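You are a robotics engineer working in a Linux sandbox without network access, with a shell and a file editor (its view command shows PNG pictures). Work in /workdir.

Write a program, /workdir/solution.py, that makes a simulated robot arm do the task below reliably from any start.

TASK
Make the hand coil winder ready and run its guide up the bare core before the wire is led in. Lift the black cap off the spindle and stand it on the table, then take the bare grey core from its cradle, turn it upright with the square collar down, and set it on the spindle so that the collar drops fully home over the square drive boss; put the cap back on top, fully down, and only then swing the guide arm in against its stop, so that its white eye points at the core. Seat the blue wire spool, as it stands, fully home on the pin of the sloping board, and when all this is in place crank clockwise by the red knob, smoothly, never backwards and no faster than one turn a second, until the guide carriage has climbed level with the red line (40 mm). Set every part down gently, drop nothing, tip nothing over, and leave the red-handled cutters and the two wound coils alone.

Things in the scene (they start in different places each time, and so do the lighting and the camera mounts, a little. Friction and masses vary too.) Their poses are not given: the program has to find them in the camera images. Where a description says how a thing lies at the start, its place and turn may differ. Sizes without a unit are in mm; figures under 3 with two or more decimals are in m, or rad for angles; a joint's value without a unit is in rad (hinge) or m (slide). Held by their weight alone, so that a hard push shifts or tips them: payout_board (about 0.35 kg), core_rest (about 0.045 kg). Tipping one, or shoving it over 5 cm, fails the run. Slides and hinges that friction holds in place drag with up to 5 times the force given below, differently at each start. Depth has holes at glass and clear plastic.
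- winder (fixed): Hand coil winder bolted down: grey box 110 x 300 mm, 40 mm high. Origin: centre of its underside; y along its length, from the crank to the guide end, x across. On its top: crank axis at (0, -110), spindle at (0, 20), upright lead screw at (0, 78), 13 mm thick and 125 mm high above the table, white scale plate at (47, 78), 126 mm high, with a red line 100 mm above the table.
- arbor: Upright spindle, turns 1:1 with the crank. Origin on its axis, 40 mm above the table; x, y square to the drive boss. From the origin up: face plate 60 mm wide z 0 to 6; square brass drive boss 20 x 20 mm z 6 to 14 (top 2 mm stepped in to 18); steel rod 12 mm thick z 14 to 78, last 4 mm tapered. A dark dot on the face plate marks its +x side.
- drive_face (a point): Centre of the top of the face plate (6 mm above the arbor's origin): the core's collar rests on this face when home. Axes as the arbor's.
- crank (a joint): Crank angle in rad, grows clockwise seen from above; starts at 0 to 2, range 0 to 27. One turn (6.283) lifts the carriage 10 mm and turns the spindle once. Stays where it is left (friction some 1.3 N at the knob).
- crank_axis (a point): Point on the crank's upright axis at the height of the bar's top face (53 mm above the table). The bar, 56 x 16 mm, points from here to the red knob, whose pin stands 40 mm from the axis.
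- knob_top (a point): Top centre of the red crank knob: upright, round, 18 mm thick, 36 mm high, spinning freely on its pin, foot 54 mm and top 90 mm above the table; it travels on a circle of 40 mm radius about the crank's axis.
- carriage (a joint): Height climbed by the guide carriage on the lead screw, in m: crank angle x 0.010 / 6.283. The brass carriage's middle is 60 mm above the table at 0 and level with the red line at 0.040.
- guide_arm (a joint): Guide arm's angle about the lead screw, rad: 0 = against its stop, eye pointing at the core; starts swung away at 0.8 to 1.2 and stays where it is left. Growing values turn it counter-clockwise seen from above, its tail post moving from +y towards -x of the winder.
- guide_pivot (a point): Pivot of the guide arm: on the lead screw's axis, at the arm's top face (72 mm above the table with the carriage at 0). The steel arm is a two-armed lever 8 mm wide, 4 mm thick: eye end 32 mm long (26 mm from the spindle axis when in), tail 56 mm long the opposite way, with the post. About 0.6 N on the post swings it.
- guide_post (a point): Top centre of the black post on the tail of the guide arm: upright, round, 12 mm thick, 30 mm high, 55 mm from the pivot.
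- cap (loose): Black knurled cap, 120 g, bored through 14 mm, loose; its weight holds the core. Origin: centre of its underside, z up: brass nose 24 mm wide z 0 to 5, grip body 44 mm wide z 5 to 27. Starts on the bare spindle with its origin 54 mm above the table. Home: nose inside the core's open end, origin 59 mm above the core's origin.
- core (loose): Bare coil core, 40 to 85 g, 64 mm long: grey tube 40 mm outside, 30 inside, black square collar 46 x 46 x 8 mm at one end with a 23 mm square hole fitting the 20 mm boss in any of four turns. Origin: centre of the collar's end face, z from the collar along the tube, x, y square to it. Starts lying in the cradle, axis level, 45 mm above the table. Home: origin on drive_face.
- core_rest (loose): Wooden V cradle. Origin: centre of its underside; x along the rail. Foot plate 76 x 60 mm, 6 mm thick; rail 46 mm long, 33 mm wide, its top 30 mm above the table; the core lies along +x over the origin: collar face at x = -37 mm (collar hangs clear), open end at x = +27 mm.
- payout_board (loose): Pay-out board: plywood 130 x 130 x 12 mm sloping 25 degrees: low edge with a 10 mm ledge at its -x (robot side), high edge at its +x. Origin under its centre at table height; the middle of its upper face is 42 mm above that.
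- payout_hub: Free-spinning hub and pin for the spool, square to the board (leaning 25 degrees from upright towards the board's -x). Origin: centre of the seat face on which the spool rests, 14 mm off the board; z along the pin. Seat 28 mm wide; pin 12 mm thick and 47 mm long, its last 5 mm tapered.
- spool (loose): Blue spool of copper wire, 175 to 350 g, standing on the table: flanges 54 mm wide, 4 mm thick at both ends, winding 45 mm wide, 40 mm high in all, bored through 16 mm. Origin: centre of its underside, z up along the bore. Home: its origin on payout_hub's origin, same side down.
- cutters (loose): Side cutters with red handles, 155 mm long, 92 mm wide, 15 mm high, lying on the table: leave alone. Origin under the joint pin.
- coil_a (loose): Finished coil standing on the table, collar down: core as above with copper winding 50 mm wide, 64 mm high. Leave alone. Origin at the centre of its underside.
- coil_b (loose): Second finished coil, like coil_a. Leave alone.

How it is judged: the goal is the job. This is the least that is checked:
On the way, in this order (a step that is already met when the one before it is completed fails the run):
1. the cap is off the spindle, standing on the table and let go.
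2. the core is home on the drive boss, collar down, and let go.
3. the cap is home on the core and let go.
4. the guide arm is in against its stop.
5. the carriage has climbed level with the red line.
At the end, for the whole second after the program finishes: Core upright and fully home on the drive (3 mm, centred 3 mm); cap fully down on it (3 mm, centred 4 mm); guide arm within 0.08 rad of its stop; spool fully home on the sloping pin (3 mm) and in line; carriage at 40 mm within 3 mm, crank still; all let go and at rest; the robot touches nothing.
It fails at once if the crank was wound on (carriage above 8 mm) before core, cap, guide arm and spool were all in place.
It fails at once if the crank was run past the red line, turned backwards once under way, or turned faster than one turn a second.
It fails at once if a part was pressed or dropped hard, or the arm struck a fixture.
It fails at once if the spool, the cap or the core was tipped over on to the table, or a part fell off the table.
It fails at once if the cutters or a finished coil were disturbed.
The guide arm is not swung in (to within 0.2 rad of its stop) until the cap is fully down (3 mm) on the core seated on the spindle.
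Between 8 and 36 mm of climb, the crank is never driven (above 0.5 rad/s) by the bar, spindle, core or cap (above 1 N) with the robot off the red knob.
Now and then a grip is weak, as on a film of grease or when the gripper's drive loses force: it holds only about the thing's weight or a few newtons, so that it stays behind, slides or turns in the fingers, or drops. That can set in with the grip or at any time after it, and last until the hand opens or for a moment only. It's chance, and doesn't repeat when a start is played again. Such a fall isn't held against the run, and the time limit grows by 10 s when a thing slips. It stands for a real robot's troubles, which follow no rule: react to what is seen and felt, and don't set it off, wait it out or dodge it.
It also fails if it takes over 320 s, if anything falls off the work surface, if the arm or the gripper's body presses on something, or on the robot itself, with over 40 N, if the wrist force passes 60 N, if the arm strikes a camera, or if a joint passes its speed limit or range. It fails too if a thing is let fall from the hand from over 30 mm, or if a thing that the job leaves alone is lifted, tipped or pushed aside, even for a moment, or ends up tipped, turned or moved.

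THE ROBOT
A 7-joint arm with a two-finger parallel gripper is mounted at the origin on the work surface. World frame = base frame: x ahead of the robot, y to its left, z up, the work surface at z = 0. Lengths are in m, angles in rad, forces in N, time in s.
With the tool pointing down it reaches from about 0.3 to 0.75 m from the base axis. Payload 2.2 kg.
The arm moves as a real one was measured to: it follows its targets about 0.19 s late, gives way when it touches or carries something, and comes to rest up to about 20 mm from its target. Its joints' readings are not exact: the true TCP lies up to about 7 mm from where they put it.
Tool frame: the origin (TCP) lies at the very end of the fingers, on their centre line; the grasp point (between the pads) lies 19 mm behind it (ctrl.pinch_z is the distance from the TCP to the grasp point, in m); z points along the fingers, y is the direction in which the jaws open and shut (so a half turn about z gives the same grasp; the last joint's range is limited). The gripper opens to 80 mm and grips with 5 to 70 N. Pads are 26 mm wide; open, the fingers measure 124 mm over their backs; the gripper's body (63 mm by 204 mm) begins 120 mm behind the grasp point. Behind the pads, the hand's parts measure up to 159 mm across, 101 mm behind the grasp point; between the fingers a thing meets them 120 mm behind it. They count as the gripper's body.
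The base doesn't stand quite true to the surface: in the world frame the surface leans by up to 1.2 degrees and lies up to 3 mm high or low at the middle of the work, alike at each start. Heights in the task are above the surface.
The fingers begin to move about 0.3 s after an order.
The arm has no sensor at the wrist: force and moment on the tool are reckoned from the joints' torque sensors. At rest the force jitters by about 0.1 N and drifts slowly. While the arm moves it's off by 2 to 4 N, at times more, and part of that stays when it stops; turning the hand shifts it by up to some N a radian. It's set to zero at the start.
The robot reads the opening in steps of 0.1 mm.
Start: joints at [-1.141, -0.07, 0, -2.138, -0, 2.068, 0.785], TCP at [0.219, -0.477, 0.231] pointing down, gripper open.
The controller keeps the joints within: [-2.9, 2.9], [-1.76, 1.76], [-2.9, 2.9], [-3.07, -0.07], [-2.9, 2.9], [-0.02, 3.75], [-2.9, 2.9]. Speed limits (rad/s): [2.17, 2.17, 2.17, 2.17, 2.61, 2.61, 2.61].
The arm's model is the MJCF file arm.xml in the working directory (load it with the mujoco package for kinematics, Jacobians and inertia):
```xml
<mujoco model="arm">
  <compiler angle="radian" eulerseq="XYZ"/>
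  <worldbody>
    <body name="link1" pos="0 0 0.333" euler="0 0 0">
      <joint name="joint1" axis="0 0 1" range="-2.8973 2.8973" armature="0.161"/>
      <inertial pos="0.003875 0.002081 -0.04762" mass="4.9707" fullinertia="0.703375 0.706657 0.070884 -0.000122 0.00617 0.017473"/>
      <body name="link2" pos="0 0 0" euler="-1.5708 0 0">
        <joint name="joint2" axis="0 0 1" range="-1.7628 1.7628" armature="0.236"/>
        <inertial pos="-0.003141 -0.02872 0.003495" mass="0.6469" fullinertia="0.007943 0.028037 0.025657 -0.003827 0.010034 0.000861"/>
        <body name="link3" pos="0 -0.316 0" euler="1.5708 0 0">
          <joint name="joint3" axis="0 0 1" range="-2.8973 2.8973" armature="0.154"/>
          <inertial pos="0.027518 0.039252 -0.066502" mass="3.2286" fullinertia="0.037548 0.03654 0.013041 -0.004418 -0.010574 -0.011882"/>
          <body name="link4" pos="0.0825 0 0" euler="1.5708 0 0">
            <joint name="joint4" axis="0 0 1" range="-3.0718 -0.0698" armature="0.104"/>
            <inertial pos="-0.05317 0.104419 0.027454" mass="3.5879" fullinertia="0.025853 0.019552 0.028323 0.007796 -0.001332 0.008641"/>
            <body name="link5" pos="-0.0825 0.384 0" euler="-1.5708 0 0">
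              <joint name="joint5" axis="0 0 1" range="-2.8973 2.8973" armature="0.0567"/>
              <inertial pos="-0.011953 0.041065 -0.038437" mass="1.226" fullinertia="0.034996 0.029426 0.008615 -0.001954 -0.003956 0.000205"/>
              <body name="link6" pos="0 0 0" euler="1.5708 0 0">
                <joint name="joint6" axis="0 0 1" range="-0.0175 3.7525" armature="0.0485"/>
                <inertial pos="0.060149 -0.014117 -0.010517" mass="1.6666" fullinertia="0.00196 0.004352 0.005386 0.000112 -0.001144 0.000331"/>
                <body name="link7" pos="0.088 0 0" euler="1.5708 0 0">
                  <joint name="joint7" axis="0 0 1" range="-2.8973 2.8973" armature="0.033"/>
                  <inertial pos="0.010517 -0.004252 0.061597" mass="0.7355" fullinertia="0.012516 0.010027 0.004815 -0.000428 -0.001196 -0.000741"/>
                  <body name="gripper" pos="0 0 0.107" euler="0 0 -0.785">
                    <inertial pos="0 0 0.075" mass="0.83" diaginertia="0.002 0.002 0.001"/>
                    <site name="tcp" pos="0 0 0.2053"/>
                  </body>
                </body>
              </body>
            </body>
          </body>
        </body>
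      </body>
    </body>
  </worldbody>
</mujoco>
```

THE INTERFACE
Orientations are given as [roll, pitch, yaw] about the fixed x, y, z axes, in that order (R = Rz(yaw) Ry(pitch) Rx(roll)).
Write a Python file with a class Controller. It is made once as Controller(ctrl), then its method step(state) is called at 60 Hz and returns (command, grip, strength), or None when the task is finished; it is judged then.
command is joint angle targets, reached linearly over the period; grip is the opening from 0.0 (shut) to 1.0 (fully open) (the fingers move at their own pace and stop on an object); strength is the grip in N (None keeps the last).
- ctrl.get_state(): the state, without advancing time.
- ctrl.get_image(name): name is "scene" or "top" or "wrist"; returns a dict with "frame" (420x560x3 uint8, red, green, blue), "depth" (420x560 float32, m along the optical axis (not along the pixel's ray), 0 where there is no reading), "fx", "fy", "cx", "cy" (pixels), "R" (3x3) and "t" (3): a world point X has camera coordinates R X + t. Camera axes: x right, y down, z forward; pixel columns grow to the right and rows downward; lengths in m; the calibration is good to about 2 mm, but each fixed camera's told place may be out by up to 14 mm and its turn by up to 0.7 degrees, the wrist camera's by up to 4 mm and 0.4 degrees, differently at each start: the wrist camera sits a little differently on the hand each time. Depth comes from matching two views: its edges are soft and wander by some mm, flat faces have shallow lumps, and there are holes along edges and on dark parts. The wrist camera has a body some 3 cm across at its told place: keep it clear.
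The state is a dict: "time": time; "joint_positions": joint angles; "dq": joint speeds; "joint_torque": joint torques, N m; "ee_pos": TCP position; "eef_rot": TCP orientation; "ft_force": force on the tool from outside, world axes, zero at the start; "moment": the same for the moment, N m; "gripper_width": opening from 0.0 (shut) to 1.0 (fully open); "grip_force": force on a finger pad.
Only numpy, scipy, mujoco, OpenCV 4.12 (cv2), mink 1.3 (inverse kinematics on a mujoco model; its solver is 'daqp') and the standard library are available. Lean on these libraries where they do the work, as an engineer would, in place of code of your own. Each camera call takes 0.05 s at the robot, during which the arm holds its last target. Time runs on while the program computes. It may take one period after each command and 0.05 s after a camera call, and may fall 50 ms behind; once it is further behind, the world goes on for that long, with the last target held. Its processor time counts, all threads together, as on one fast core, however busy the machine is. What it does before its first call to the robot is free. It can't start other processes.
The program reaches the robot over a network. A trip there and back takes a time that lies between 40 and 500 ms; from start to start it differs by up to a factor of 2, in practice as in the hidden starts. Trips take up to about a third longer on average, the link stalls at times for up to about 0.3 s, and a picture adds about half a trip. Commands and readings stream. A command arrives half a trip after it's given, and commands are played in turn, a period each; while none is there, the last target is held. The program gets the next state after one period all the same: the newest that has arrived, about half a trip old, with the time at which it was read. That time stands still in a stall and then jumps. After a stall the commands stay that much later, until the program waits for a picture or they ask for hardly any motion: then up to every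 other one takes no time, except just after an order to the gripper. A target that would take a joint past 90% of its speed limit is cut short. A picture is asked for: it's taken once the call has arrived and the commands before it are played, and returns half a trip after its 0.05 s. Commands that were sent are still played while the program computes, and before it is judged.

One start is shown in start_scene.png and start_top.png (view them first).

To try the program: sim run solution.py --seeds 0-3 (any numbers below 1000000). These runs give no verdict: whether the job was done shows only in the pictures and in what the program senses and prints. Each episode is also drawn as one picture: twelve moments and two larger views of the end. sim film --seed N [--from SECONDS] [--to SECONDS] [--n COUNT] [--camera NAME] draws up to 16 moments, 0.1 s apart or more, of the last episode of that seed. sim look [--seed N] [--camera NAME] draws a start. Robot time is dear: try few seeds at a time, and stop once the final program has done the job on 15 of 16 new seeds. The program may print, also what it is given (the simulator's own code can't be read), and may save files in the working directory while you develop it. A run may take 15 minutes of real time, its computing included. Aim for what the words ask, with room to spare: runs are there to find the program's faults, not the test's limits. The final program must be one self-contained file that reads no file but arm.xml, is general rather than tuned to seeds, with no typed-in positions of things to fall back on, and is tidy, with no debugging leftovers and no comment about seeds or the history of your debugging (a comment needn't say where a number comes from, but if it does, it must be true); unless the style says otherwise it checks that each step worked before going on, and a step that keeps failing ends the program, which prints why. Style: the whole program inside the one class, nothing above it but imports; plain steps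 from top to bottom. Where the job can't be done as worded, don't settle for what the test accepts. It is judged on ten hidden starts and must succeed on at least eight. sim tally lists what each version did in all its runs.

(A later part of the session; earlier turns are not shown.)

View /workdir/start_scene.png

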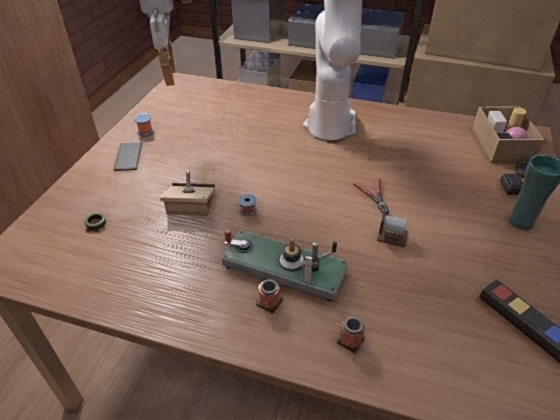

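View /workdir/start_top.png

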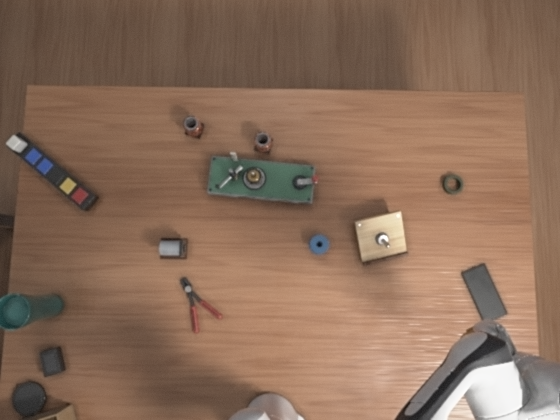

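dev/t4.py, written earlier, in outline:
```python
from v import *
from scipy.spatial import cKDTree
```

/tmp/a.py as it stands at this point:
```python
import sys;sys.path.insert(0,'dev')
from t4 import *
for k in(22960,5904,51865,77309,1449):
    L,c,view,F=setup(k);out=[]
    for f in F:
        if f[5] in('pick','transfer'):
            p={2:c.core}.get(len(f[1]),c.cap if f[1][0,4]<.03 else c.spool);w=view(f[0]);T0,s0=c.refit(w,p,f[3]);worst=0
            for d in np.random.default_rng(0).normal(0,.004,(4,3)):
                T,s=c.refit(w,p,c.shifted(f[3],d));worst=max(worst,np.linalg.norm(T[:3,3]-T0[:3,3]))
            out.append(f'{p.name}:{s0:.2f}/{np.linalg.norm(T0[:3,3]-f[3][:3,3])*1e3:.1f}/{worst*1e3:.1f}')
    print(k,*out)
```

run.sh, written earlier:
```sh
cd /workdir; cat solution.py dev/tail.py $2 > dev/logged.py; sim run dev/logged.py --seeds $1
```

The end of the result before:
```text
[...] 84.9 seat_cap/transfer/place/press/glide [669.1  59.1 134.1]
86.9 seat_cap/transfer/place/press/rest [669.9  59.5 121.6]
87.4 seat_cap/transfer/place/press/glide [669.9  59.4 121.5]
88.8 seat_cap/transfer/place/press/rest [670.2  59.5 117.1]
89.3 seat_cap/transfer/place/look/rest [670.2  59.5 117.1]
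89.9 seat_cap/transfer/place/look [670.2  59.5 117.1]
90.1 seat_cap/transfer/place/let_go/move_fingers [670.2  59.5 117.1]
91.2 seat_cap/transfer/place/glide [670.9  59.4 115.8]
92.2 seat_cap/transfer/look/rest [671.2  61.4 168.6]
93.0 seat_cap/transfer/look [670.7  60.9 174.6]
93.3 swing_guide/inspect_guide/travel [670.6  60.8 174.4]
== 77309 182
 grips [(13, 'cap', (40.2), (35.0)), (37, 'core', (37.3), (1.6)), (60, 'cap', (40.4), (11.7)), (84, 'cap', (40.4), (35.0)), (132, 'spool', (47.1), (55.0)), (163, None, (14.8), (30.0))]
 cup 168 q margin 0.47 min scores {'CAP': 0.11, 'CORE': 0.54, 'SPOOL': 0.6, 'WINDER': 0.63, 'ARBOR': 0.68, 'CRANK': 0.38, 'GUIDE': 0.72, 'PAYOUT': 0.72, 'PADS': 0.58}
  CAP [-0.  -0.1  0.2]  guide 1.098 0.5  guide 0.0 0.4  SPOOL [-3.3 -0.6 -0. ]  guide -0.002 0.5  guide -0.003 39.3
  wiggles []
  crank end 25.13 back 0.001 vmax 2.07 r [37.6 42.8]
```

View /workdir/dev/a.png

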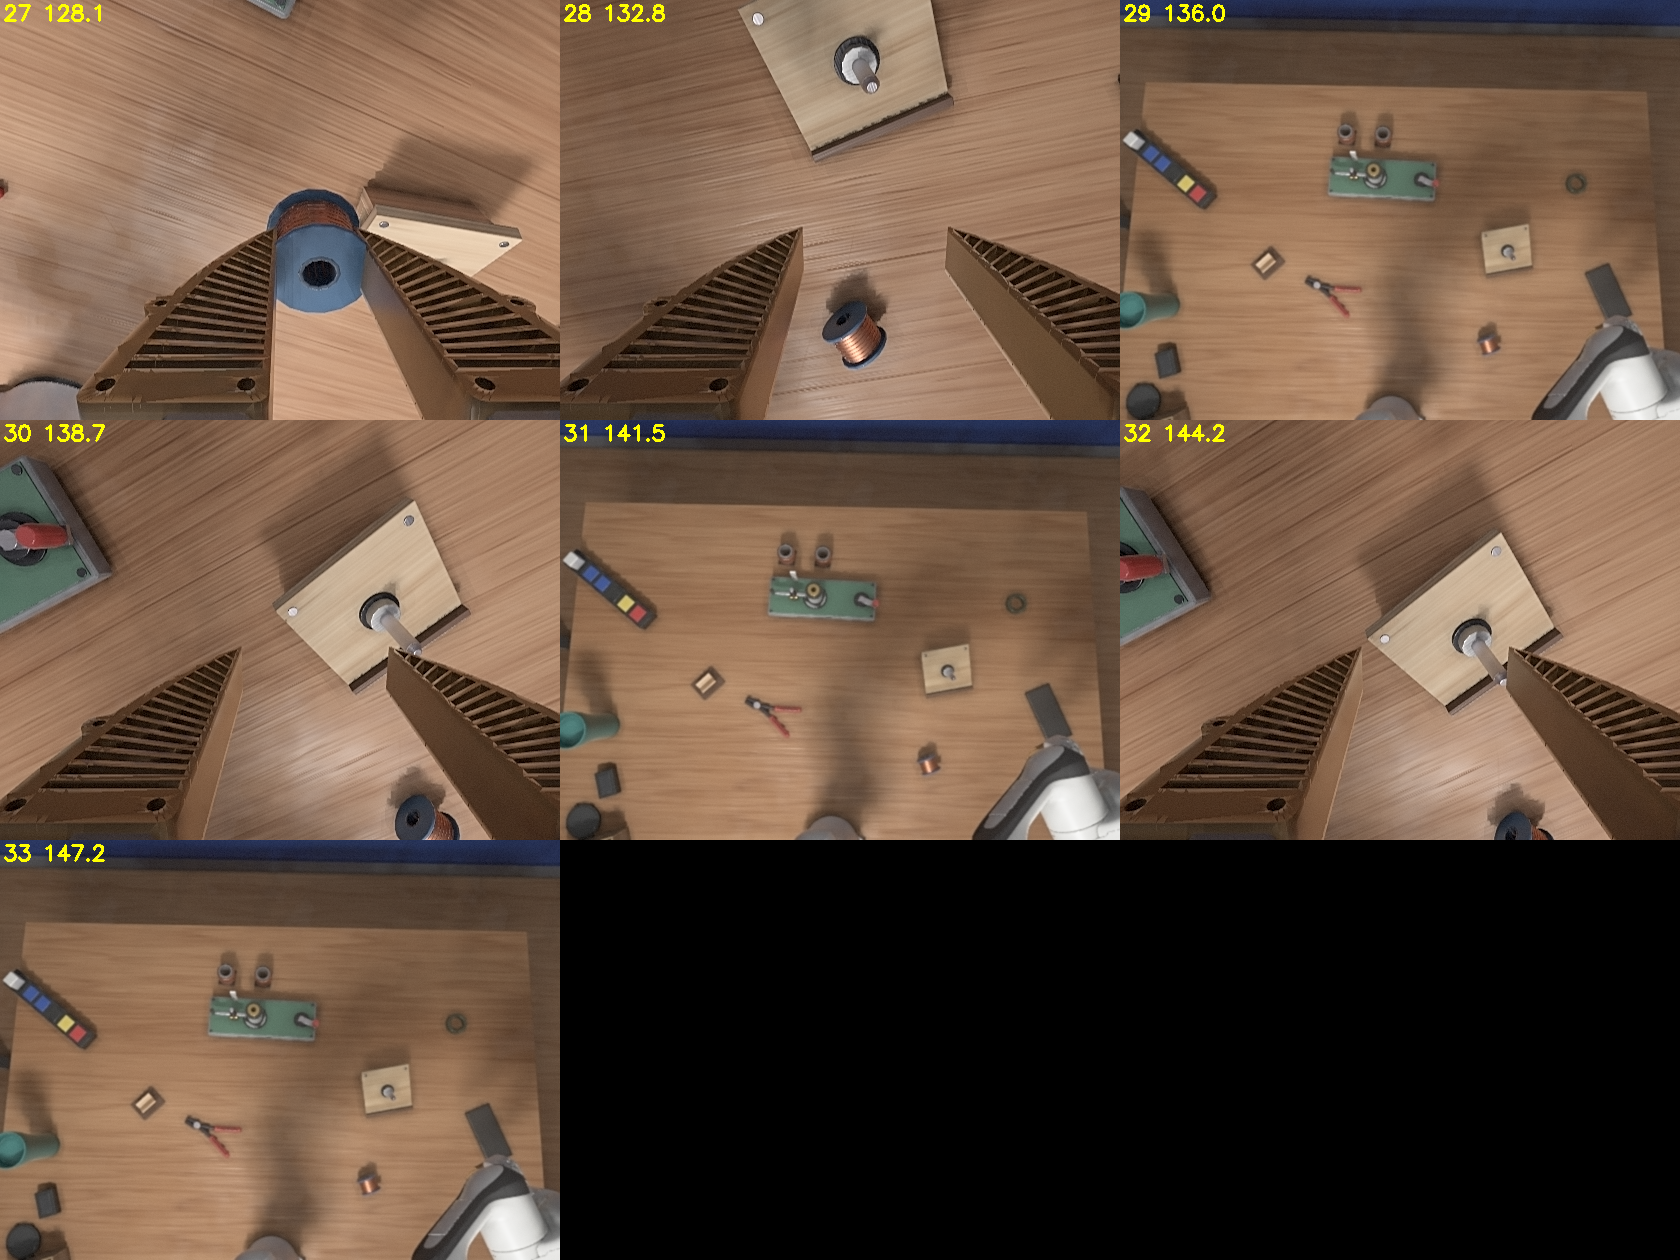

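```bash
cd /workdir; cat > /tmp/a.py <<'E'
import sys;sys.path.insert(0,'dev')
from t4 import *
L,c,view,F=setup(22960)
f=[f for f in F if f[5]=='recognise' and nm(c,f[1])=='CAP'][-1];i=f[0];c.view=view(i);c.state=L['ims'][i][2];c.rebase();print(c.path[-1])
ac=c.arm_cost;c.arm_cost=lambda t:(r:=ac(t),print(np.round(t[:3,2],2),round(np.arctan2(t[1,0],t[0,0]),2),r,c.solver.q))[0]
print(c.choose(c.grasps(c.cap,f[3]),.066,c.cap,f[3]))
z=lambda i,u,v:cv2.resize(L['ims'][i][1]['frame'][v-45:v+45,u-45:u+45,::-1],None,fx=5,fy=5,interpolation=cv2.INTER_CUBIC)
cv2.imwrite('dev/m.png',np.hstack([z(28,295,335),z(30,422,375),z(27,320,270)]))
E
python /tmp/a.py
```

View /workdir/dev/m.png

```text
[ 0.0553  0.0095  0.0004 -2.2392  0.0019  2.2508 -0.3174]
[ 0.2  -0.19 -0.96] -0.81 0.0 [ 0.1779  0.3029 -0.0302 -2.3599 -0.6147  2.7679  2.3031]
[[ 0.6659 -0.72    0.1952  0.5458]
 [-0.6939 -0.6939 -0.1924  0.0603]
 [ 0.274  -0.0074 -0.9617  0.0088]
 [ 0.      0.      0.      1.    ]]
```

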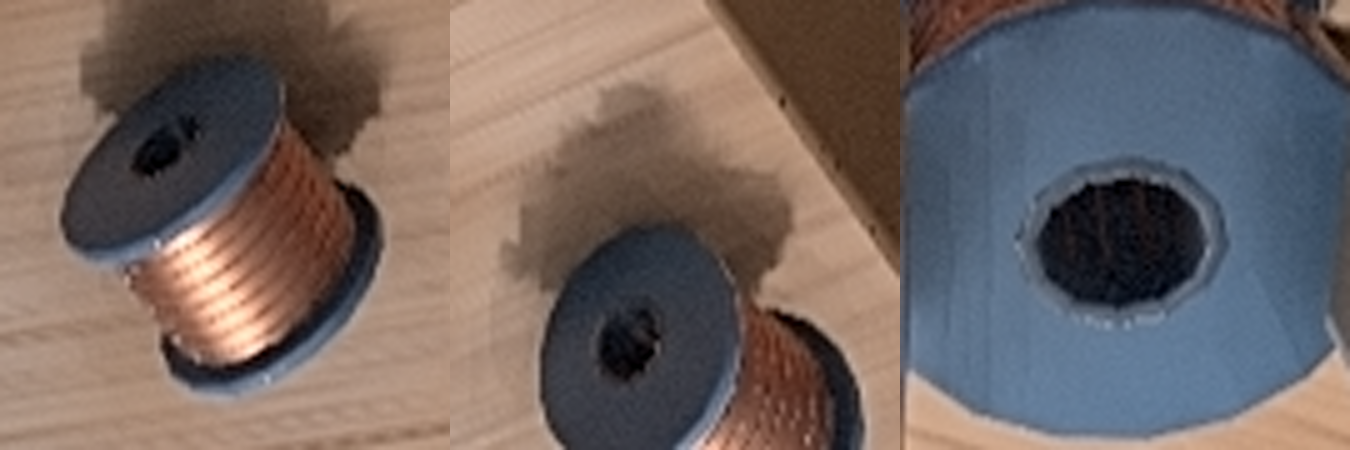

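```bash
cd /workdir && wc -l solution.py && sed -n 1,420p solution.py
```

```bash
cd /workdir && sed -n 420,800p solution.py
```

```bash
cd /workdir && sed -n 800,1200p solution.py
```

```bash
cd /workdir && cat dev/run.sh dev/tail.py dev/fault.py dev/t4.py dev/ed.py dev/sum.py; sim tally; ls dev dev/runs
```

```text
1192 solution.py
from collections import deque
from types import SimpleNamespace

import cv2
import mink
import mujoco
import numpy as np
from scipy import ndimage
from scipy.interpolate import CubicSpline
from scipy.optimize import least_squares
from scipy.spatial import cKDTree
from scipy.spatial.transform import Rotation


class Controller:
    """Makes the coil winder ready and cranks its guide up to the red line.

    The job is a generator that yields one command per period; read it from job() downwards.
    The top camera says roughly where things are. The wrist camera then fits their known shapes
    to edges and depth, a held part and its seat in the same picture, so that errors cancel.
    Poses are 4 x 4 matrices in the base frame.
    """

    class Setback(Exception):
        """A step went wrong; trying it again may mend that."""

    class Failure(Exception):
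        """A step kept going wrong."""

    # Shapes are stacks of upright solids, in mm: x, y, bottom, top, width, length (0 = round), bore.
    CAP = np.array([(0, 0, 0, 5, 24, 0, 14), (0, 0, 5, 27, 44, 0, 14), (0, 0, 26.8, 27, 32, 0, 14)]) / 1000
    CORE = np.array([(0, 0, 0, 8, 46, 46, 23), (0, 0, 8, 64, 40, 0, 30)]) / 1000
    SPOOL = np.array([(0, 0, 0, 4, 53.2, 0, 16), (0, 0, 4, 36, 45, 0, 16), (0, 0, 36, 40, 53.2, 0, 16)]) / 1000
    WINDER = np.array([(0, 0, 0, 40, 110, 300, 0), (0, 0, 39.8, 40, 104, 294, 0), (0, -110, 40, 41, 43, 0, 0),
                       (0, 20, 40, 41, 69, 0, 0), (0, 20, 41, 46, 60, 0, 0), (0, 20, 46, 114, 12, 0, 0),
                       (0, 78, 40, 125, 13, 0, 0)]) / 1000
    ARBOR = np.array([(0, 0, -6, -5, 69, 0, 0), (0, 0, -5, 0, 60, 0, 0), (0, 0, 0, 6, 20, 20, 0),
                      (0, 0, 6, 8, 18, 18, 0), (0, 0, 8, 68, 12, 0, 0), (0, 0, 68, 72, 7, 0, 0)]) / 1000
    CRANK = np.array([(20, 0, 47, 53, 56, 16, 0), (40, 0, 54, 90, 18, 0, 0)]) / 1000
    GUIDE = np.array([(0, 12, -4, 0, 8, 88, 0), (0, 55, 0, 30, 12, 0, 0)]) / 1000
    PAYOUT = np.array([(0, 0, -26, -14, 130, 130, 0), (0, 0, -14, -12, 36, 0, 0), (0, 0, -12, 0, 28, 0, 0),
                       (0, 0, 0, 42.5, 12, 0, 0), (0, 0, 42.5, 47, 7, 0, 0)]) / 1000
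    PADS = np.array([(0, 41, -90, 0, 26, 2, 0), (0, -41, -90, 0, 26, 2, 0)]) / 1000

    # The arm as a spring and damper with dry friction, fitted to its logged motion.
    JOINT_SPRING = np.diag([36.5, 27.0, 47.6, 21.8, 26.6, 28.7, 10.0])
    JOINT_DAMPER = np.diag([4.7, 6.1, 5.15, 5.1, 2.55, 2.4, 1.0])
    FLANGE_SPRING = np.diag([383.0] * 3 + [12.9] * 3)
    FLANGE_DAMPER = np.diag([35.6] * 3 + [1.74] * 3)
    FRICTION = 0.9 * np.array([0.72, 1.01, 0.68, 0.87, 0.54, 0.91, 0.43])
    SAG = 2.8

    RATE = 60
    STROKE = 0.08
    UP = np.array([0.0, 0.0, 1.0])
    CLEAR_HEIGHT = 0.147
    CLIMB_PER_RAD = 0.010 / (2 * np.pi)
    RED_LINE = 0.040
    CRANK_SPEED = 0.3 * 2 * np.pi
    TRIES = 6

    def __init__(self, ctrl):
        self.ctrl = ctrl
        self.model = mujoco.MjModel.from_xml_path("arm.xml")
        self.data = mujoco.MjData(self.model)
        self.solver = mink.Configuration(self.model)
        self.tool_task = mink.FrameTask("tcp", "site", 1.0, 0.4, lm_damping=0.05)
        self.tip_task = mink.FrameTask("tcp", "site", 1.0, 0.0, lm_damping=0.05)
        self.posture_task = mink.PostureTask(self.model, 0.003 * np.array([1, 1, 3, 1, 1, 1, 1]))
        self.limits = [mink.ConfigurationLimit(self.model, min_distance_from_limits=0.1)]

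        # grip: height of the grasp point on the part, standing and lying; lean: of the hand, standing.
        self.cap = SimpleNamespace(name="cap", shape=self.CAP, width=0.044, length=0.027, weight=1.2,
                                   grip=(0.025, 0.016), lean=0.0, strength=35, seat=None)
        self.core = SimpleNamespace(name="core", shape=self.CORE, width=0.040, length=0.064, weight=0.6,
                                    grip=(0.050, 0.040), lean=0.0, strength=35, seat=None)
        self.spool = SimpleNamespace(name="spool", shape=self.SPOOL, width=0.054, length=0.040, weight=2.6,
                                     grip=(0.030, 0.030), lean=-0.26, strength=55, seat=None)

        self.opening, self.strength = self.STROKE, 20
        self.held, self.grip_width, self.fumbles = None, 0.0, 0
        self.way_out = self.UP
        self.trim = np.zeros(7)
        self.sense = np.zeros(7)
        self.plan = self.job()

    def step(self, state):
        self.state = state
        try:
            return next(self.plan, None)
        except (self.Failure, self.Setback) as why:
            print(f"Stopped at {state['time']:.0f} s: {why}")
            return None

    # ------------------------------------------------------------------ the job

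    def job(self):
        self.command = np.array(self.state["joint_positions"])
        self.rebase()
        self.start = self.target()
        yield from self.persist("survey the table", self.survey)
        yield from self.persist("stand the cap on the table", self.park_cap)
        yield from self.persist("set the core on the spindle", self.seat_core)
        yield from self.persist("put the cap back", self.seat_cap)
        yield from self.persist("swing the guide arm in", self.swing_guide)
        yield from self.persist("find the pay-out pin", self.find_pin)
        yield from self.persist("seat the spool", self.seat_spool)
        yield from self.persist("crank up to the red line", self.wind)

    def persist(self, title, action):
        for attempt in range(self.TRIES):
            try:
                if attempt:
                    yield from self.back_off()
                yield from action()
                print(f"{self.state['time']:5.1f} s  done: {title}")
                return
            except self.Setback as why:
                print(f"{self.state['time']:5.1f} s  setback: {why}")
        raise self.Failure(f"could not {title} in {self.TRIES} tries")

    def survey(self):
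        self.calibrate_wrist()
        top = self.first_top = self.top_view()
        rough = self.winder = self.spot_winder(top)
        hub, core, spool, bystanders = self.spot_loose_things(top)
        self.tool_at(self.state["joint_positions"])
        links = np.vstack([self.data.xpos, self.data.site_xpos])
        off_arm = cKDTree(np.linspace(links[:-1], links[1:], 12).reshape(-1, 3)).query(top.things)[0] > 0.17
        off_winder = self.distance(self.WINDER, self.local(rough, top.things)) > 0.06
        tall = top.things[off_arm & off_winder & (top.things[:, 2] > 0.1)]

        yield from self.travel(self.over_winder())
        view = yield from self.look()
        self.winder = self.search(view, self.WINDER, self.level(view, rough), 0.035, view.up)
        self.fit_winder(view)
        self.crank_angle = 1.0
        self.fit_crank(view)

        # The winder, seen by both cameras, tells how far out the top camera is.
        error = self.top_error = self.winder[:3, 3] - rough[:3, 3]
        self.hub, self.tall, self.bystanders = self.shifted(hub, error), tall + error, cKDTree((bystanders + error)[:, :2])
        self.cap.at, self.core.at, self.spool.at = self.world(self.winder, (0, 0.020, 0.07)), core + error, spool + error
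        self.spots, self.room = self.map_table(top)

    def park_cap(self):
        def standing(view, pose):
            return pose[:3, 2] @ view.up > 0.98 and abs((pose[:3, 3] - view.table) @ view.up) < 0.003

        yield from self.transfer(self.cap, self.set_down, standing)

    def seat_core(self):
        def home(view):
            if view is not None:
                self.fit_arbor(view)
            return self.drive_face()

        yield from self.transfer(self.core, lambda: self.place(home, 0.072, ledge=0.008, spins=4),
                                 lambda view, pose: self.on_spindle(view, pose, 0.0))

    def seat_cap(self):
        def home(view):
            if view is not None:
                self.fit_winder(view)
            return self.drive_face() @ self.pose((0, 0, 0.059))

        yield from self.transfer(self.cap, lambda: self.place(home, 0.013),
                                 lambda view, pose: self.on_spindle(view, pose, 0.059))

    def swing_guide(self):
        """Straddle the post without gripping it and lead it round to the stop."""
        angle, climb = yield from self.inspect_guide()
        if abs(angle) < 0.04:
            return

        def at_post(turn):
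            pivot = self.winder @ self.pose((0, 0.078, 0.072 + climb), (0, 0, turn + np.pi / 2))
            return pivot @ self.pose((0.055, 0, 0.010), (np.pi, 0, 0))

        self.opening = 0.032
        yield from self.travel(self.shifted(at_post(angle), 0.06 * self.UP))
        self.fit_winder((yield from self.look()))
        yield from self.approach(at_post(angle))
        yield from self.move_fingers(0.017)
        yield from self.follow([at_post(a) for a in np.linspace(angle, 0.12, 10)], 2.5, firm=False)
        yield from self.follow([at_post(a) for a in np.linspace(0.12, -0.22, 5)], 1.8, firm=False)
        yield from self.rest(firm=False)
        yield from self.let_go(0.034)
        yield from self.rise()
        angle, _ = yield from self.inspect_guide()
        if abs(angle) > 0.04:
            raise self.Setback(f"the guide arm is {angle:.2f} rad from its stop")

    def find_pin(self):
        yield from self.travel(self.overhead(self.hub[:3, 3], 0.16, 0.0))
        view = yield from self.look()
        board = view.things[np.linalg.norm(view.things - self.hub[:3, 3], axis=1) < 0.06]
        if len(board) < 500:
            raise self.Setback("the pay-out board is not in view")
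        centre, normal, _ = self.plane(board, (0.008, 0.004, 0.002))
        origin = self.hub[:3, 3] + normal * (0.014 - (self.hub[:3, 3] - centre) @ normal)
        self.hub = self.frame(origin, normal, view.up)
        self.fit_hub(view, 0.03)

    def seat_spool(self):
        def home(view):
            if view is not None:
                self.fit_hub(view, 0.012)
            return self.hub

        def on_pin(view, pose):
            return self.is_home(pose, self.hub, 0.02, 0.2) and self.is_home(pose, home(view), 0.0025, 0.08, 0.005)

        yield from self.transfer(self.spool, lambda: self.place(home, 0.047), on_pin)

    def wind(self):
        goal = self.RED_LINE / self.CLIMB_PER_RAD
        yield from self.inspect_crank()
        if self.crank_angle < goal - 0.6:
            yield from self.grip_knob()
            yield from self.turn_crank(goal)
            yield from self.let_go(0.045)
            yield from self.rise()
            yield from self.inspect_crank()
        if abs(self.crank_angle - goal) > 0.6:
            raise self.Setback(f"the carriage stands at {1000 * self.crank_angle * self.CLIMB_PER_RAD:.1f} mm")

    # ------------------------------------------------------------------ guide arm and crank

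    def inspect_guide(self):
        self.opening = self.STROKE
        yield from self.travel(self.over_winder())
        view = yield from self.look()
        self.fit_winder(view)
        return self.fit_guide(view)

    def inspect_crank(self):
        """Read the crank's angle from the knob, and check the count of turns on the carriage."""
        angle, climb = yield from self.inspect_guide()
        self.fit_crank(self.view)
        if abs(climb - self.crank_angle * self.CLIMB_PER_RAD) > 0.004:
            raise self.Setback("the carriage's height and the crank's angle disagree")
        if abs(angle) > 0.06:
            yield from self.swing_guide()

    def grip_knob(self):
        """Close along the bar, so that closing does not turn the crank."""
        def at_knob(side):
            return self.crank_frame() @ self.pose((0.040, 0, 0.063), (0, 0, side * np.pi / 2)) @ self.pose(turn=(np.pi, 0, 0))

        side = min((-1, 1), key=lambda s: abs(self.posture(at_knob(s))[6]))
        self.opening = 0.045
        yield from self.travel(self.shifted(at_knob(side), 0.06 * self.UP))
        view = yield from self.look()
        self.fit_winder(view)
        self.fit_crank(view)
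        yield from self.approach(at_knob(side))
        yield from self.close_on("knob", 0.018, 30)

    def turn_crank(self, goal):
        """Lead the knob round at a steady pace, counting the angle from where the hand really is."""
        start, first, crank = self.target(), self.crank_angle, self.crank_frame()
        knob = self.world(crank, (0.040, 0, 0))
        turns = np.linspace(0, 2 * np.pi, 25)
        ring = self.world(crank, 0.040 * np.c_[np.cos(turns), -np.sin(turns), 0 * turns])
        joints = [self.solve(self.shifted(start, point - knob), self.path[-1]) for point in ring[:-1]]
        circle = CubicSpline(turns, joints + joints[:1], bc_type="periodic")

        lead, speed, trouble = 0.0, 0.0, None
        while first + lead < goal - 0.005 and not (trouble and speed == 0):
            x, y, _ = self.local(crank, knob + self.state["ee_pos"] - start[:3, 3])
            if self.width() > 0.009:
                self.crank_angle += self.wrap(first - np.arctan2(y, x) - self.crank_angle)
            if self.width() < 0.009 or self.grip_is_weak() or abs(np.hypot(x, y) - 0.040) > 0.012:
                trouble = "the grip on the knob failed"
            elif first + lead - self.crank_angle > 2.6:
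                trouble = "the crank does not follow"
            if trouble:
                speed = max(speed - 4 / self.RATE, 0)
            else:
                speed = min(speed + 1.5 / self.RATE, self.CRANK_SPEED, np.sqrt(2 * 1.5 * (goal - first - lead)))
            lead += speed / self.RATE
            yield from self.tick(circle(lead), firm=False)
        yield from self.rest(firm=False)
        if trouble:
            raise self.Setback(trouble)

    # ------------------------------------------------------------------ moving a part

    def transfer(self, part, deliver, is_there):
        """Pick the part up wherever it now is, deliver it, and look that it has arrived."""
        if self.held is not None and (self.fumbles >= 2 or self.grip_is_weak() or not self.can_stand()):
            yield from self.set_down()
        if self.held is None:
            pose = yield from self.find(part)
            if is_there(self.view, pose):
                part.seat = pose
                return
            yield from self.pick(part, pose)
        self.fumbles += 1
        pose = yield from deliver()
        view = yield from self.look()
        pose, score = self.refit(view, part, pose)
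        if score < 0.4 or not is_there(view, pose):
            raise self.Setback(f"the {part.name} is not in its place")
        part.seat = pose

    def find(self, part):
        """Look down on the part; if it is not where it was last, ask the top camera."""
        self.opening = self.STROKE
        for _ in range(3):
            yield from self.travel(self.overhead(part.at, 0.16))
            pose = self.recognise((yield from self.look()), part)
            if pose is None:
                yield from self.travel(self.start)
                yield from self.rest()
                part.at = self.spot_stray(self.top_view(), part)
                continue
            aim, part.at = part.at, self.world(pose, (0, 0, part.length / 2))
            if np.linalg.norm((aim - part.at)[:2]) < 0.04:
                return pose
        raise self.Setback(f"the {part.name} was not recognised")

    def pick(self, part, pose):
        try:
            opening = part.width + 0.022
            tool = self.choose(self.grasps(part, pose), opening, part, pose)
        except self.Setback:
            opening = part.width + 0.008
            tool = self.choose(self.grasps(part, pose), opening, part, pose)
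        grasp = np.linalg.inv(pose) @ tool
        yield from self.travel(tool @ self.pose((0, 0, -0.07)))
        view = yield from self.look()
        self.opening = opening
        seen, score = self.refit(view, part, pose)
        if score < 0.4:
            raise self.Setback(f"the {part.name} is not where it seemed to be")
        self.way_out = pose[:3, 2] if pose[2, 2] > 0.85 else view.up
        yield from self.approach(seen @ grasp)
        yield from self.close_on(part.name, part.width, part.strength)
        self.held, self.hold, self.fumbles = part, np.linalg.inv(grasp), 0
        yield from self.glide(self.shifted(self.target(), 0.012 * self.way_out), 0.03, firm=False)
        yield from self.rise()
        self.fit_hold((yield from self.look()))

    def grasps(self, part, pose):
        """Hand poses on the part, with costs.

        A lying part is taken aslant, so that it can be turned upright. One that is hemmed in or
        upside down is taken as it can be, and put on free table for a better grip.
        """
        lying = abs(pose[2, 2]) < 0.7
        if lying:
            height, leans = part.grip[1], [0.85, 0.94, 1.02, -0.85, -0.94, 1.3, -1.3, 1.57, -1.57]
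        elif pose[2, 2] > 0:
            height, leans = part.grip[0], [part.lean, part.lean + 0.25, part.lean - 0.25]
        else:
            height, leans = part.length - part.grip[0], [2.3, -2.3, 2.55, -2.55, np.pi]
        up = self.local(pose, pose[:3, 3] + self.UP)
        for rank, lean in enumerate(leans):
            for spin in np.linspace(0, 2 * np.pi, 24, endpoint=False) + np.arctan2(-up[1], -up[0]):
                tool = (pose @ self.pose((0, 0, height), (0, 0, spin)) @ self.pose(turn=(0, -lean, 0))
                        @ self.pose((0, 0, -self.ctrl.pinch_z), (np.pi, 0, 0)))
                tip = (tool[:3, 3] - self.view.table) @ self.view.up - 0.013 * abs(tool[2, 0]) - self.floor(pose)
                roll = abs(tool[2, 1]) * lying
                if roll < 0.3:
                    yield self.shifted(tool, max(0, 0.004 - tip) * self.UP), rank + 5 * (1.1 < abs(lean) < 2 or lean > 3) + 8 * roll

    def floor(self, pose):
        """The height above the table of the flat surface under a pose."""
        x, y, _ = self.local(self.winder, pose[:3, 3])
        return 0.040 if abs(x) < 0.050 and abs(y) < 0.145 else 0.0

    def can_stand(self):
        """Whether the held part can be brought upright with the hand well above level."""
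        return self.hold[2, 2] < -0.47

    def set_down(self):
        """Stand the held part on the table; failing that, lay it or leave it upside down there."""
        part, spot = self.held, self.free_spot()
        if self.can_stand():
            rest = np.eye(4)
        elif self.hold[2, 2] > 0.9:
            rest = self.pose((0, 0, part.length), (np.pi, 0, 0))
        else:
            hand = self.hold[2, :3] * (-1, -1, 0)
            rest = self.pose((0, 0, part.shape[:, 4].max() / 2)) @ np.linalg.inv(self.frame((0, 0, part.length / 2), hand, self.UP))
        return (yield from self.place(lambda view: self.level(view or self.view, self.pose(spot)), 0.0, rest=rest))

    def place(self, find_seat, entry, ledge=0.0, spins=24, rest=np.eye(4)):
        """Lower the held part on to a seat along the seat's z axis and let it go; returns its pose.

        The part meets a pin at the height entry, and a square boss at the height ledge.
        """
        part, seat = self.held, find_seat(None)
        if entry and (self.grip_is_weak() or not self.can_stand()):
            raise self.Setback(f"the {part.name} needs a new grip")
        turns = [self.pose(turn=(0, 0, a)) @ rest for a in np.linspace(0, 2 * np.pi, spins, endpoint=False)]
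        opening = part.width + 0.016
        # A part that is laid down should point to the robot's left, where it is easy to pick up.
        options = [(seat @ turn @ np.linalg.inv(self.hold), 4 * (1 - (seat @ turn)[1, 2]) * (abs(rest[2, 2]) < 0.5)) for turn in turns]
        tool = self.choose(options, opening, part, seat @ rest)
        turn = np.linalg.inv(seat) @ tool @ self.hold

        # Stop beside the seat, where one picture shows both it and the part.
        camera = self.local(seat, (tool @ self.mount)[:3, 3]) * (1, 1, 0)
        aside = -0.028 * seat[:3, :3] @ camera / np.linalg.norm(camera) - 0.010 * tool[:3, 1]
        yield from self.travel(self.shifted(tool, aside * (entry > 0) + (entry + 0.018) * seat[:3, 2]))
        view = yield from self.look()
        moved = self.fit_hold(view)
        if moved > (0.008 if entry else 0.02):
            raise self.Setback(f"the {part.name} has moved in the fingers")
        if entry and self.grip_is_weak():
            raise self.Setback(f"the grip on the {part.name} has weakened")
        seat = find_seat(view)
        tool = seat @ turn @ np.linalg.inv(self.hold)
        axis = self.way_out = seat[:3, 2]

        yield from self.approach(self.shifted(tool, (entry + 0.004) * axis), 0.0006)
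        if entry:
```

```text
        if entry:
            yield from self.press(tool, seat, entry - 0.009)
        if entry > 0.02:
            yield from self.glide(self.shifted(tool, (ledge + 0.004) * axis), 0.04)
            yield from self.rest()
        if ledge:
            yield from self.press(tool, seat, 0.001, twist=0.15)
        yield from self.press(tool, seat, -0.004)

        view = yield from self.look(firm=False)
        self.fit_hold(view)
        pose = view.tool @ self.hold
        if self.local(seat, pose[:3, 3])[2] - rest[2, 3] > 0.004:
            raise self.Setback(f"the {part.name} has not gone down")
        yield from self.let_go(opening)
        yield from self.glide(self.shifted(self.target(), 0.06 * axis), 0.1)
        return pose

    def press(self, tool, seat, height, twist=0.0):
        """Lower the hand lightly to a height above home, and wiggle if the part catches on the way."""
        def caught():
            return (self.state["ee_pos"] - tool[:3, 3]) @ seat[:3, 2] > max(height, 0) + 0.003

        goal = self.shifted(tool, height * seat[:3, 2])
        yield from self.glide(goal, 0.008, firm=False)
        yield from self.rest(firm=False)
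        if not caught():
            return
        share = np.linspace(0, 1, 60)
        spiral = zip(0.007 * share * np.cos(25 * share), 0.007 * share * np.sin(25 * share), twist * share * np.sin(38 * share))
        poses = [seat @ self.pose((x, y, -0.003 * min(1, 400 * np.hypot(x, y))), (0, 0, a)) @ np.linalg.inv(seat) @ goal for x, y, a in spiral]
        yield from self.follow(poses, 7.0, firm=False, until=lambda: not caught())
        yield from self.glide(goal, 0.015, firm=False)
        yield from self.rest(firm=False)
        if caught():
            raise self.Setback(f"the {self.held.name} is caught on the way down")

    def choose(self, options, opening, part, pose):
        """The cheapest of some hand poses that the arm can reach and that has room round it."""
        cloud = self.view.things[::6]
        cloud = cloud[(cloud - self.view.table) @ self.view.up > self.floor(pose) + 0.004]
        for place in [pose] + ([self.view.tool @ self.hold] if self.held is not None else []):
            cloud = cloud[self.distance(self.filled(part.shape), self.local(place, cloud)) > 0.007]
        cloud = np.vstack([cloud, self.posts(), self.tall])
        cloud = cloud[np.linalg.norm(cloud - pose[:3, 3], axis=1) < 0.15 + 2 * cloud[:, 2]]
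        hand = self.hand_shape(opening)

        ranked = []
        for tool, cost in options:
            last = self.posture(tool)[6]
            if tool[2, 2] > -0.45 or abs(last) > 2.75 or (tool @ self.mount)[2, 3] < 0.07:
                continue
            near = self.local(tool, cloud)
            near = np.vstack([near, near[near[:, 2] < -0.1] + (0, 0, 0.035), near[near[:, 2] < -0.1] + (0, 0, 0.07)])
            room = np.partition(self.distance(hand, near), 2)[2]
            if room > -0.002:
                outward = tool[:2, 2] @ tool[:2, 3] / np.linalg.norm(tool[:2, 3])
                cost += max(0, 0.018 - room) / 0.003 + 2 * (1 + tool[2, 2]) + 8 * max(0, outward - 0.2)
                ranked.append((cost + 0.5 * abs(last - self.path[-1][6]) + 3 * max(0, abs(last) - 2), tool))
        best, least = None, np.inf
        for cost, tool in sorted(ranked, key=lambda option: option[0])[:25]:
            if cost < least:
                cost += self.arm_cost(tool)
            if cost < least:
                best, least = tool, cost
        if best is None:
            raise self.Setback(f"the hand has no room at the {part.name}")
        return best

    def arm_cost(self, tool):
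        """Infinite if the arm cannot come straight down to a pose with ease; grows near anything tall."""
        above = self.shifted(tool, 0.12 * self.UP)
        high = self.solve(above, self.posture(above))
        low = self.solve(tool, high)
        missed = max(np.abs(self.tool_at(high) - above).max(), np.abs(self.tool_at(low) - tool).max())
        spare = np.abs(np.array([high, low])[..., None] - self.model.jnt_range).min()
        links = self.data.xpos[4:8]
        room = cKDTree(self.tall).query(np.linspace(links[:-1], links[1:], 6))[0].min()
        if missed > 0.002 or spare < 0.2 or np.abs(low - high).max() > 0.9 or room < 0.075:
            return np.inf
        straight_wrist = max(0, max(high[5], low[5]) - 2.8)
        return max(0, 0.12 - room) / 0.005 + 30 * straight_wrist

    def posts(self):
        """Points on the thin upright things, which depth pictures tend to miss."""
        knob = self.local(self.winder, self.world(self.crank_frame(), (0.040, 0, 0)))
        posts = [(self.winder, 0, 0.020, 0.118), (self.winder, 0, 0.078, 0.125), (self.winder, 0.047, 0.074, 0.126),
                 (self.winder, 0.047, 0.082, 0.126), (self.winder, *knob[:2], 0.090), (self.hub, 0, 0, 0.047)]
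        return np.vstack([self.world(base, [(x + dx, y + dy, top - down) for down in np.arange(0, 0.05, 0.006)
                                            for dx, dy in ((0.006, 0), (-0.006, 0), (0, 0.006), (0, -0.006))])
                          for base, x, y, top in posts])

    def hand_shape(self, opening):
        half = 500 * opening
        fingers = [(0, side * (half + thick / 2), back, front, wide, thick, 0) for side in (-1, 1)
                   for back, front, wide, thick in ((-20, 0, 26, 12), (-45, -20, 26, 20), (-80, -45, 28, 28), (-139, -80, 40, 40))]
        return np.array(fingers + [(0, 0, -205, -139, 63, 204, 0), (67, -17, -205, -165, 40, 0, 0), (0, 0, -330, -205, 100, 0, 0)]) / 1000

    def back_off(self):
        """After a setback, get clear: with the part if it is still held, else with empty fingers."""
        yield from self.rest(firm=False, guard=False)
        if self.held is None and self.opening == 0 and self.width() > 0.003:
            yield from self.move_fingers(self.grip_width + 0.018)
        self.rebase()
        yield from self.rise()
        if self.held is not None:
            self.fit_hold((yield from self.look()))

    # ------------------------------------------------------------------ fingers

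    def width(self):
        return self.state["gripper_width"] * self.STROKE

    def move_fingers(self, opening):
        """Give the order and wait, the arm's command frozen, until the fingers have stopped."""
        self.opening = opening
        before, widths = self.width(), deque(maxlen=12)
        for count in range(3 * self.RATE):
            yield self.command, self.opening / self.STROKE, self.strength
            widths.append((self.state["time"], self.width()))
            spent, travelled = np.ptp(widths, axis=0)
            started = abs(self.width() - before) > 0.002 or count > 1.5 * self.RATE
            if started and spent > 0.15 and travelled < 0.0003:
                return

    def grip_is_weak(self):
        return self.state["grip_force"] < 0.75 * self.strength

    def close_on(self, name, width, strength):
        """Grip a thing of known width, afresh if the pads feel less force than was asked for."""
        self.strength, self.grip_width = strength, width
        yield from self.move_fingers(0.0)
        for _ in range(2):
            if self.grip_is_weak():
                print(f"{self.state['time']:5.1f} s  weak grip on the {name}: gripping again")
                yield from self.move_fingers(width + 0.014)
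                yield from self.move_fingers(0.0)
        if self.grip_is_weak() or not 0.65 * width < self.width() < width + 0.005:
            raise self.Setback(f"the fingers closed to {1000 * self.width():.0f} mm on the {name}, with {self.state['grip_force']:.0f} N")
        self.rebase()

    def let_go(self, opening):
        yield from self.move_fingers(opening)
        if self.held is not None:
            self.held.at = self.world(self.target() @ self.hold, (0, 0, self.held.length / 2))
        self.held = None
        self.rebase()

    # ------------------------------------------------------------------ arm

    def overhead(self, point, height, yaw=None):
        """Hand pointing down with a point in the middle of the wrist camera's view."""
        if yaw is None:
            yaw = np.clip(np.arctan2(*self.target()[1::-1, 0]), -0.5, 1.8)
        tool = self.pose((point[0], point[1], height), (0, 0, yaw)) @ self.pose((-0.04, 0, 0), (np.pi, 0, 0))
        reach = np.hypot(*tool[:2, 3])
        tool[:2, 3] *= np.clip(reach, 0.33, 0.70) / reach
        return tool

    def over_winder(self):
        return self.overhead(self.world(self.winder, (0, 0.01, 0)), 0.18, np.arctan2(*self.winder[1::-1, 0]))

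    def clear_height(self, tool):
        """The height at which the hand, turned like this, and its load pass over the winder."""
        lowest = tool[2, 3] - 0.013 * abs(tool[2, 0])
        if self.held is not None:
            lowest = min(lowest, self.lowest(self.held, tool @ self.hold, self.UP))
        return self.winder[2, 3] + self.CLEAR_HEIGHT + tool[2, 3] - lowest

    def rise(self):
        tool = self.target()
        way = self.clear_height(tool) - tool[2, 3]
        if way > 0.002:
            yield from self.glide(self.shifted(tool, way * self.way_out), 0.08)
        self.way_out = self.UP

    def travel(self, goal):
        """Up clear of everything, straight across while the joints turn evenly, and down to the goal."""
        yield from self.rise()
        above = self.shifted(goal, max(0, self.clear_height(goal) - goal[2, 3]) * self.UP)
        seeds = np.linspace(self.path[-1], self.solve(above, self.posture(above)), 14)
        line = np.linspace(self.target()[:3, 3], above[:3, 3], len(seeds))
        poses = [self.tool_at(seed) for seed in seeds]
        joints = [self.solve(self.shifted(tool, point - tool[:3, 3]), seed, self.tip_task) for tool, point, seed in zip(poses, line, seeds)]
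        yield from self.play(joints, 0.5 + np.linalg.norm(line[-1] - line[0]) / 0.28)
        yield from self.glide(goal, 0.12)

    def approach(self, goal, tolerance=0.001):
        yield from self.glide(goal, 0.05)
        yield from self.rest(tolerance)
        if np.linalg.norm(self.state["ee_pos"] - goal[:3, 3]) > 0.004:
            raise self.Setback("the hand was stopped short")

    def glide(self, goal, speed, firm=True):
        start = self.target()
        shift = goal[:3, 3] - start[:3, 3]
        turn = Rotation.from_matrix(goal[:3, :3] @ start[:3, :3].T).as_rotvec()
        way = max(np.linalg.norm(shift), 0.1 * np.linalg.norm(turn))
        if way > 0.0003:
            poses = [self.pose(start[:3, 3] + s * shift, s * turn) @ self.pose(-start[:3, 3]) @ start for s in np.linspace(0, 1, 5)]
            yield from self.follow(poses, 0.4 + way / speed, firm)

    def follow(self, poses, seconds, firm=True, until=lambda: False):
        joints = [self.path[-1]]
        for tool in poses[1:]:
            joints.append(self.solve(tool, joints[-1]))
        yield from self.play(joints, seconds, firm, until)

    def play(self, joints, seconds, firm=True, until=lambda: False):
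        spline = CubicSpline(np.linspace(0, 1, len(joints)), joints)
        seconds = max(seconds, 1.3 * np.abs(spline(np.linspace(0, 1, 50), 1)).max())
        for share in np.linspace(0, 1, int(seconds * self.RATE) + 2)[1:]:
            if until():
                return
            yield from self.tick(spline(share ** 3 * (10 - 15 * share + 6 * share ** 2)), firm)

    def rest(self, tolerance=None, firm=True, guard=True):
        """Hold the target until the hand is still and, if a tolerance is given, on the target."""
        goal, trace, start = self.target()[:3, 3], deque(maxlen=12), self.state["time"]
        for _ in range(3 * self.RATE):
            yield from self.tick(self.path[-1], firm, guard)
            trace.append(np.r_[self.state["time"], self.state["ee_pos"]])
            spent, *moved = np.ptp(trace, axis=0)
            there = tolerance is None or np.linalg.norm(self.state["ee_pos"] - goal) < tolerance
            if self.state["time"] - start > 0.5 and spent > 0.15 and max(moved) < 0.0005 and there:
                return

    def tick(self, joints, firm=True, guard=True):
        """One period: aim off by as much as the arm's inertia, damping, friction and load will take back.

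        A firm arm also works off its error, measured to the nearest point of its recent path so
        that the link's delay does not matter. Otherwise it stays a soft spring, for contact.
        """
        speed = (joints - self.path[-1]) * self.RATE
        acceleration = np.clip((joints - 2 * self.path[-1] + self.path[-2]) * self.RATE ** 2, -3, 3)
        self.path.append(joints)
        self.data.qpos[:] = joints
        mujoco.mj_fwdPosition(self.model, self.data)
        inertia = np.zeros(7)
        mujoco.mj_mulM(self.model, self.data, inertia, acceleration)
        jacobian = np.zeros((6, 7))
        mujoco.mj_jacBody(self.model, self.data, jacobian[:3], jacobian[3:], self.model.body("gripper").id)
        spring = self.JOINT_SPRING + jacobian.T @ self.FLANGE_SPRING @ jacobian
        damper = self.JOINT_DAMPER + jacobian.T @ self.FLANGE_DAMPER @ jacobian

        wanted = speed
        if firm:
            errors = np.array(self.path)[:-8] - self.state["joint_positions"]
            error = errors[np.argmin((errors @ spring * errors).sum(1))]
            wanted = speed + 2 * error
            if np.abs(self.state["dq"]).max() < 0.25 and np.abs(speed).max() < 0.25:
                self.trim = np.clip(self.trim + spring @ np.clip(error, -0.02, 0.02) / self.RATE, -4, 4)
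        self.sense = np.clip(self.sense + 0.25 * np.clip(wanted / 0.004, -1, 1) * (np.abs(wanted) > 0.0006), -1, 1)
        load = self.SAG + (self.held.weight if self.held is not None else 0)
        torque = inertia + damper @ speed + self.FRICTION * self.sense + self.trim + jacobian[2] * load
        self.command = self.command + np.clip(joints + np.linalg.solve(spring, torque) - self.command, -0.028, 0.028)
        yield self.command, self.opening / self.STROKE, self.strength

        if self.held is not None and self.width() < self.held.width / 2:
            self.lose()
        if guard and np.linalg.norm(self.state["ft_force"]) > 30:
            raise self.Setback("the hand pressed on something")

    def lose(self):
        part, self.held = self.held, None
        part.at = np.array(self.state["ee_pos"])
        raise self.Setback(f"the {part.name} slipped from the fingers")

    def rebase(self):
        """Take the arm's target to be where the arm is."""
        self.path = deque([np.array(self.state["joint_positions"])] * 50, maxlen=50)

    def target(self):
        return self.tool_at(self.path[-1])

    def tool_at(self, joints):
        self.data.qpos[:] = joints
        mujoco.mj_kinematics(self.model, self.data)
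        tool = np.eye(4)
        tool[:3] = np.c_[self.data.site("tcp").xmat.reshape(3, 3), self.data.site("tcp").xpos]
        return tool

    def posture(self, tool):
        """Elbow-up joint angles to start the search for a hand pose from."""
        base = np.arctan2(*self.world(tool, (0, 0, -0.3))[1::-1])
        yaw = np.arctan2(tool[1, 0] + tool[0, 1], tool[0, 0] - tool[1, 1])
        return np.array([base, 0.2, 0, -2.1, 0, 2.3, self.wrap(np.pi / 4 + base - yaw)])

    def solve(self, tool, seed, task=None):
        """Joint angles near a seed that put the hand at a pose."""
        task = task or self.tool_task
        task.set_target(mink.SE3.from_matrix(tool))
        self.solver.update(np.clip(seed, self.model.jnt_range[:, 0] + 0.11, self.model.jnt_range[:, 1] - 0.11))
        self.posture_task.set_target_from_configuration(self.solver)
        for _ in range(30):
            change = mink.solve_ik(self.solver, [task, self.posture_task], 1.0, "daqp", limits=self.limits)
            self.solver.integrate_inplace(change, 1.0)
            if np.abs(change).max() < 0.002:
                break
        return self.solver.q

    # ------------------------------------------------------------------ finding things

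    def spot_winder(self, top):
        """The winder's rough pose: a green lid, with its taller fittings towards +y."""
        hue, saturation, _ = np.moveaxis(top.hsv, 2, 0)
        green = top.raised & (abs(hue - 75.0) < 22) & (saturation > 40) & (abs(top.height - 0.04) < 0.012)
        if green.sum() < 500:
            raise self.Setback("the top camera does not see the winder")
        patches, _ = ndimage.label(ndimage.binary_dilation(green, iterations=8))
        lid = top.points[green & (patches == np.bincount(patches[green]).argmax())]
        centre, sides, angle = cv2.minAreaRect(np.float32(lid[:, :2]))
        winder = self.level(top, self.pose((*centre, 0), (0, 0, np.radians(angle + 90 * (sides[0] > sides[1])))))
        x, y, z = self.local(winder, top.things).T
        backwards = np.median(y[(abs(x) < 0.05) & (abs(y) < 0.15) & (z > 0.06)]) < 0
        return winder @ self.pose(turn=(0, 0, np.pi * backwards))

    def spot_loose_things(self, top):
        """The heaps on the table most like the board, the core and the spool, and the points of the rest."""
        hue, saturation, value = np.moveaxis(top.hsv, 2, 0)
        x, y, _ = np.moveaxis(self.local(self.winder, top.points), 2, 0)
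        raised = (top.height > 0.014) & ((abs(x) > 0.067) | (abs(y) > 0.162))
        labels, count = ndimage.label(ndimage.binary_opening(ndimage.binary_closing(raised), iterations=3))
        boards, cores, spools = [], [], []
        for label in range(1, count + 1):
            heap = raised & (labels == label)
            points = top.points[heap]
            if len(points) < 60 or not 0.28 < np.hypot(*points[:, :2].mean(0)) < 0.8:
                continue
            short, long = np.sqrt(12 * np.linalg.eigvalsh(np.cov(points[:, :2].T)))
            middle, normal, flat = self.plane(points, (0.01, 0.006))
            unlike = abs(np.arccos(normal @ top.up) - 0.42) / 0.2 + (abs(short - 0.12) + abs(long - 0.135)) / 0.03 + 3 * (1 - flat)
            boards.append((unlike, label, self.frame(middle + 0.014 * normal, normal, top.up)))

            centre = points.mean(0)
            inner = np.linalg.norm(top.points[..., :2] - centre[:2], axis=2) < 0.012
            if (inner & heap).any():
                unlike = abs(np.median(top.height[inner]) - 0.062) / 0.006 + (abs(short - 0.048) + abs(long - 0.076)) / 0.02
                cores.append((unlike + np.median(saturation[inner]) / 30, label, centre))

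            blue = heap & (abs(hue - 105.0) < 15) & (saturation > 50)
            if blue.sum() > 60:
                centre = top.points[blue].mean(0)
                size = 4 * np.sqrt(np.linalg.eigvalsh(np.cov(top.points[blue][:, :2].T)).max())
                bore = value[np.linalg.norm(top.points[..., :2] - centre[:2], axis=2) < 0.008].min(initial=255)
                spools.append((bore / np.median(value[blue]) + abs(size - 0.054) / 0.02, label, centre))
        if not (boards and cores and spools):
            raise self.Setback("the top camera does not see the board, the core and the spool")
        _, chosen, places = zip(*(min(found, key=lambda entry: entry[0]) for found in (boards, cores, spools)))
        return *places, top.points[raised & (labels > 0) & ~np.isin(labels, chosen)]

    def map_table(self, top):
        """Points of the table within easy reach, and how far each is from anything lying there."""
        colour = cv2.cvtColor(cv2.blur(top.colour.astype(np.uint8), (3, 3)), cv2.COLOR_RGB2LAB)
        light, red, yellow = np.moveaxis(colour.astype(float) - cv2.medianBlur(colour, 41), 2, 0)
        taken = ndimage.binary_opening(top.raised | (light < -35) | (red > 8) | (yellow < -10) & (light < 10), np.ones((2, 2)))
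        room = ndimage.distance_transform_edt(~taken) * top.front / top.focal[0]
        handy = (abs(np.hypot(top.points[..., 0], top.points[..., 1]) - 0.48) < 0.1) & (abs(top.height) < 0.01)
        return top.points[handy] + self.top_error, room[handy]

    def free_spot(self):
        """The nearest piece of table with room round it for the hand."""
        room = np.minimum(self.room, 0.075)
        for part in (self.cap, self.core, self.spool):
            if part is not self.held:
                room = np.minimum(room, np.linalg.norm(self.spots[:, :2] - part.at[:2], axis=1) - 0.03)
        return self.spots[np.argmin(np.linalg.norm(self.spots - self.state["ee_pos"], axis=1) - 8 * room)]

    def spot_stray(self, top, part):
        """The place, nearest to where the part was lost, at which something new has turned up."""
        points = top.points + self.top_error
        new = (top.height - self.first_top.height > 0.013) & (top.height < 0.13)
        for other in (self.cap, self.core, self.spool):
            if other is not part:
                new &= np.linalg.norm(points[..., :2] - other.at[:2], axis=2) > 0.032
        labels, count = ndimage.label(ndimage.binary_opening(ndimage.binary_closing(new), iterations=2))
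        places = [points[new & (labels == label)].mean(0) for label in range(1, count + 1)]
        places = [place for place in places if 0.25 < np.hypot(*place[:2]) < 0.8]
        if not places:
            raise self.Setback(f"the {part.name} is nowhere within reach")
        return min(places, key=lambda place: np.linalg.norm(place - part.at))
```

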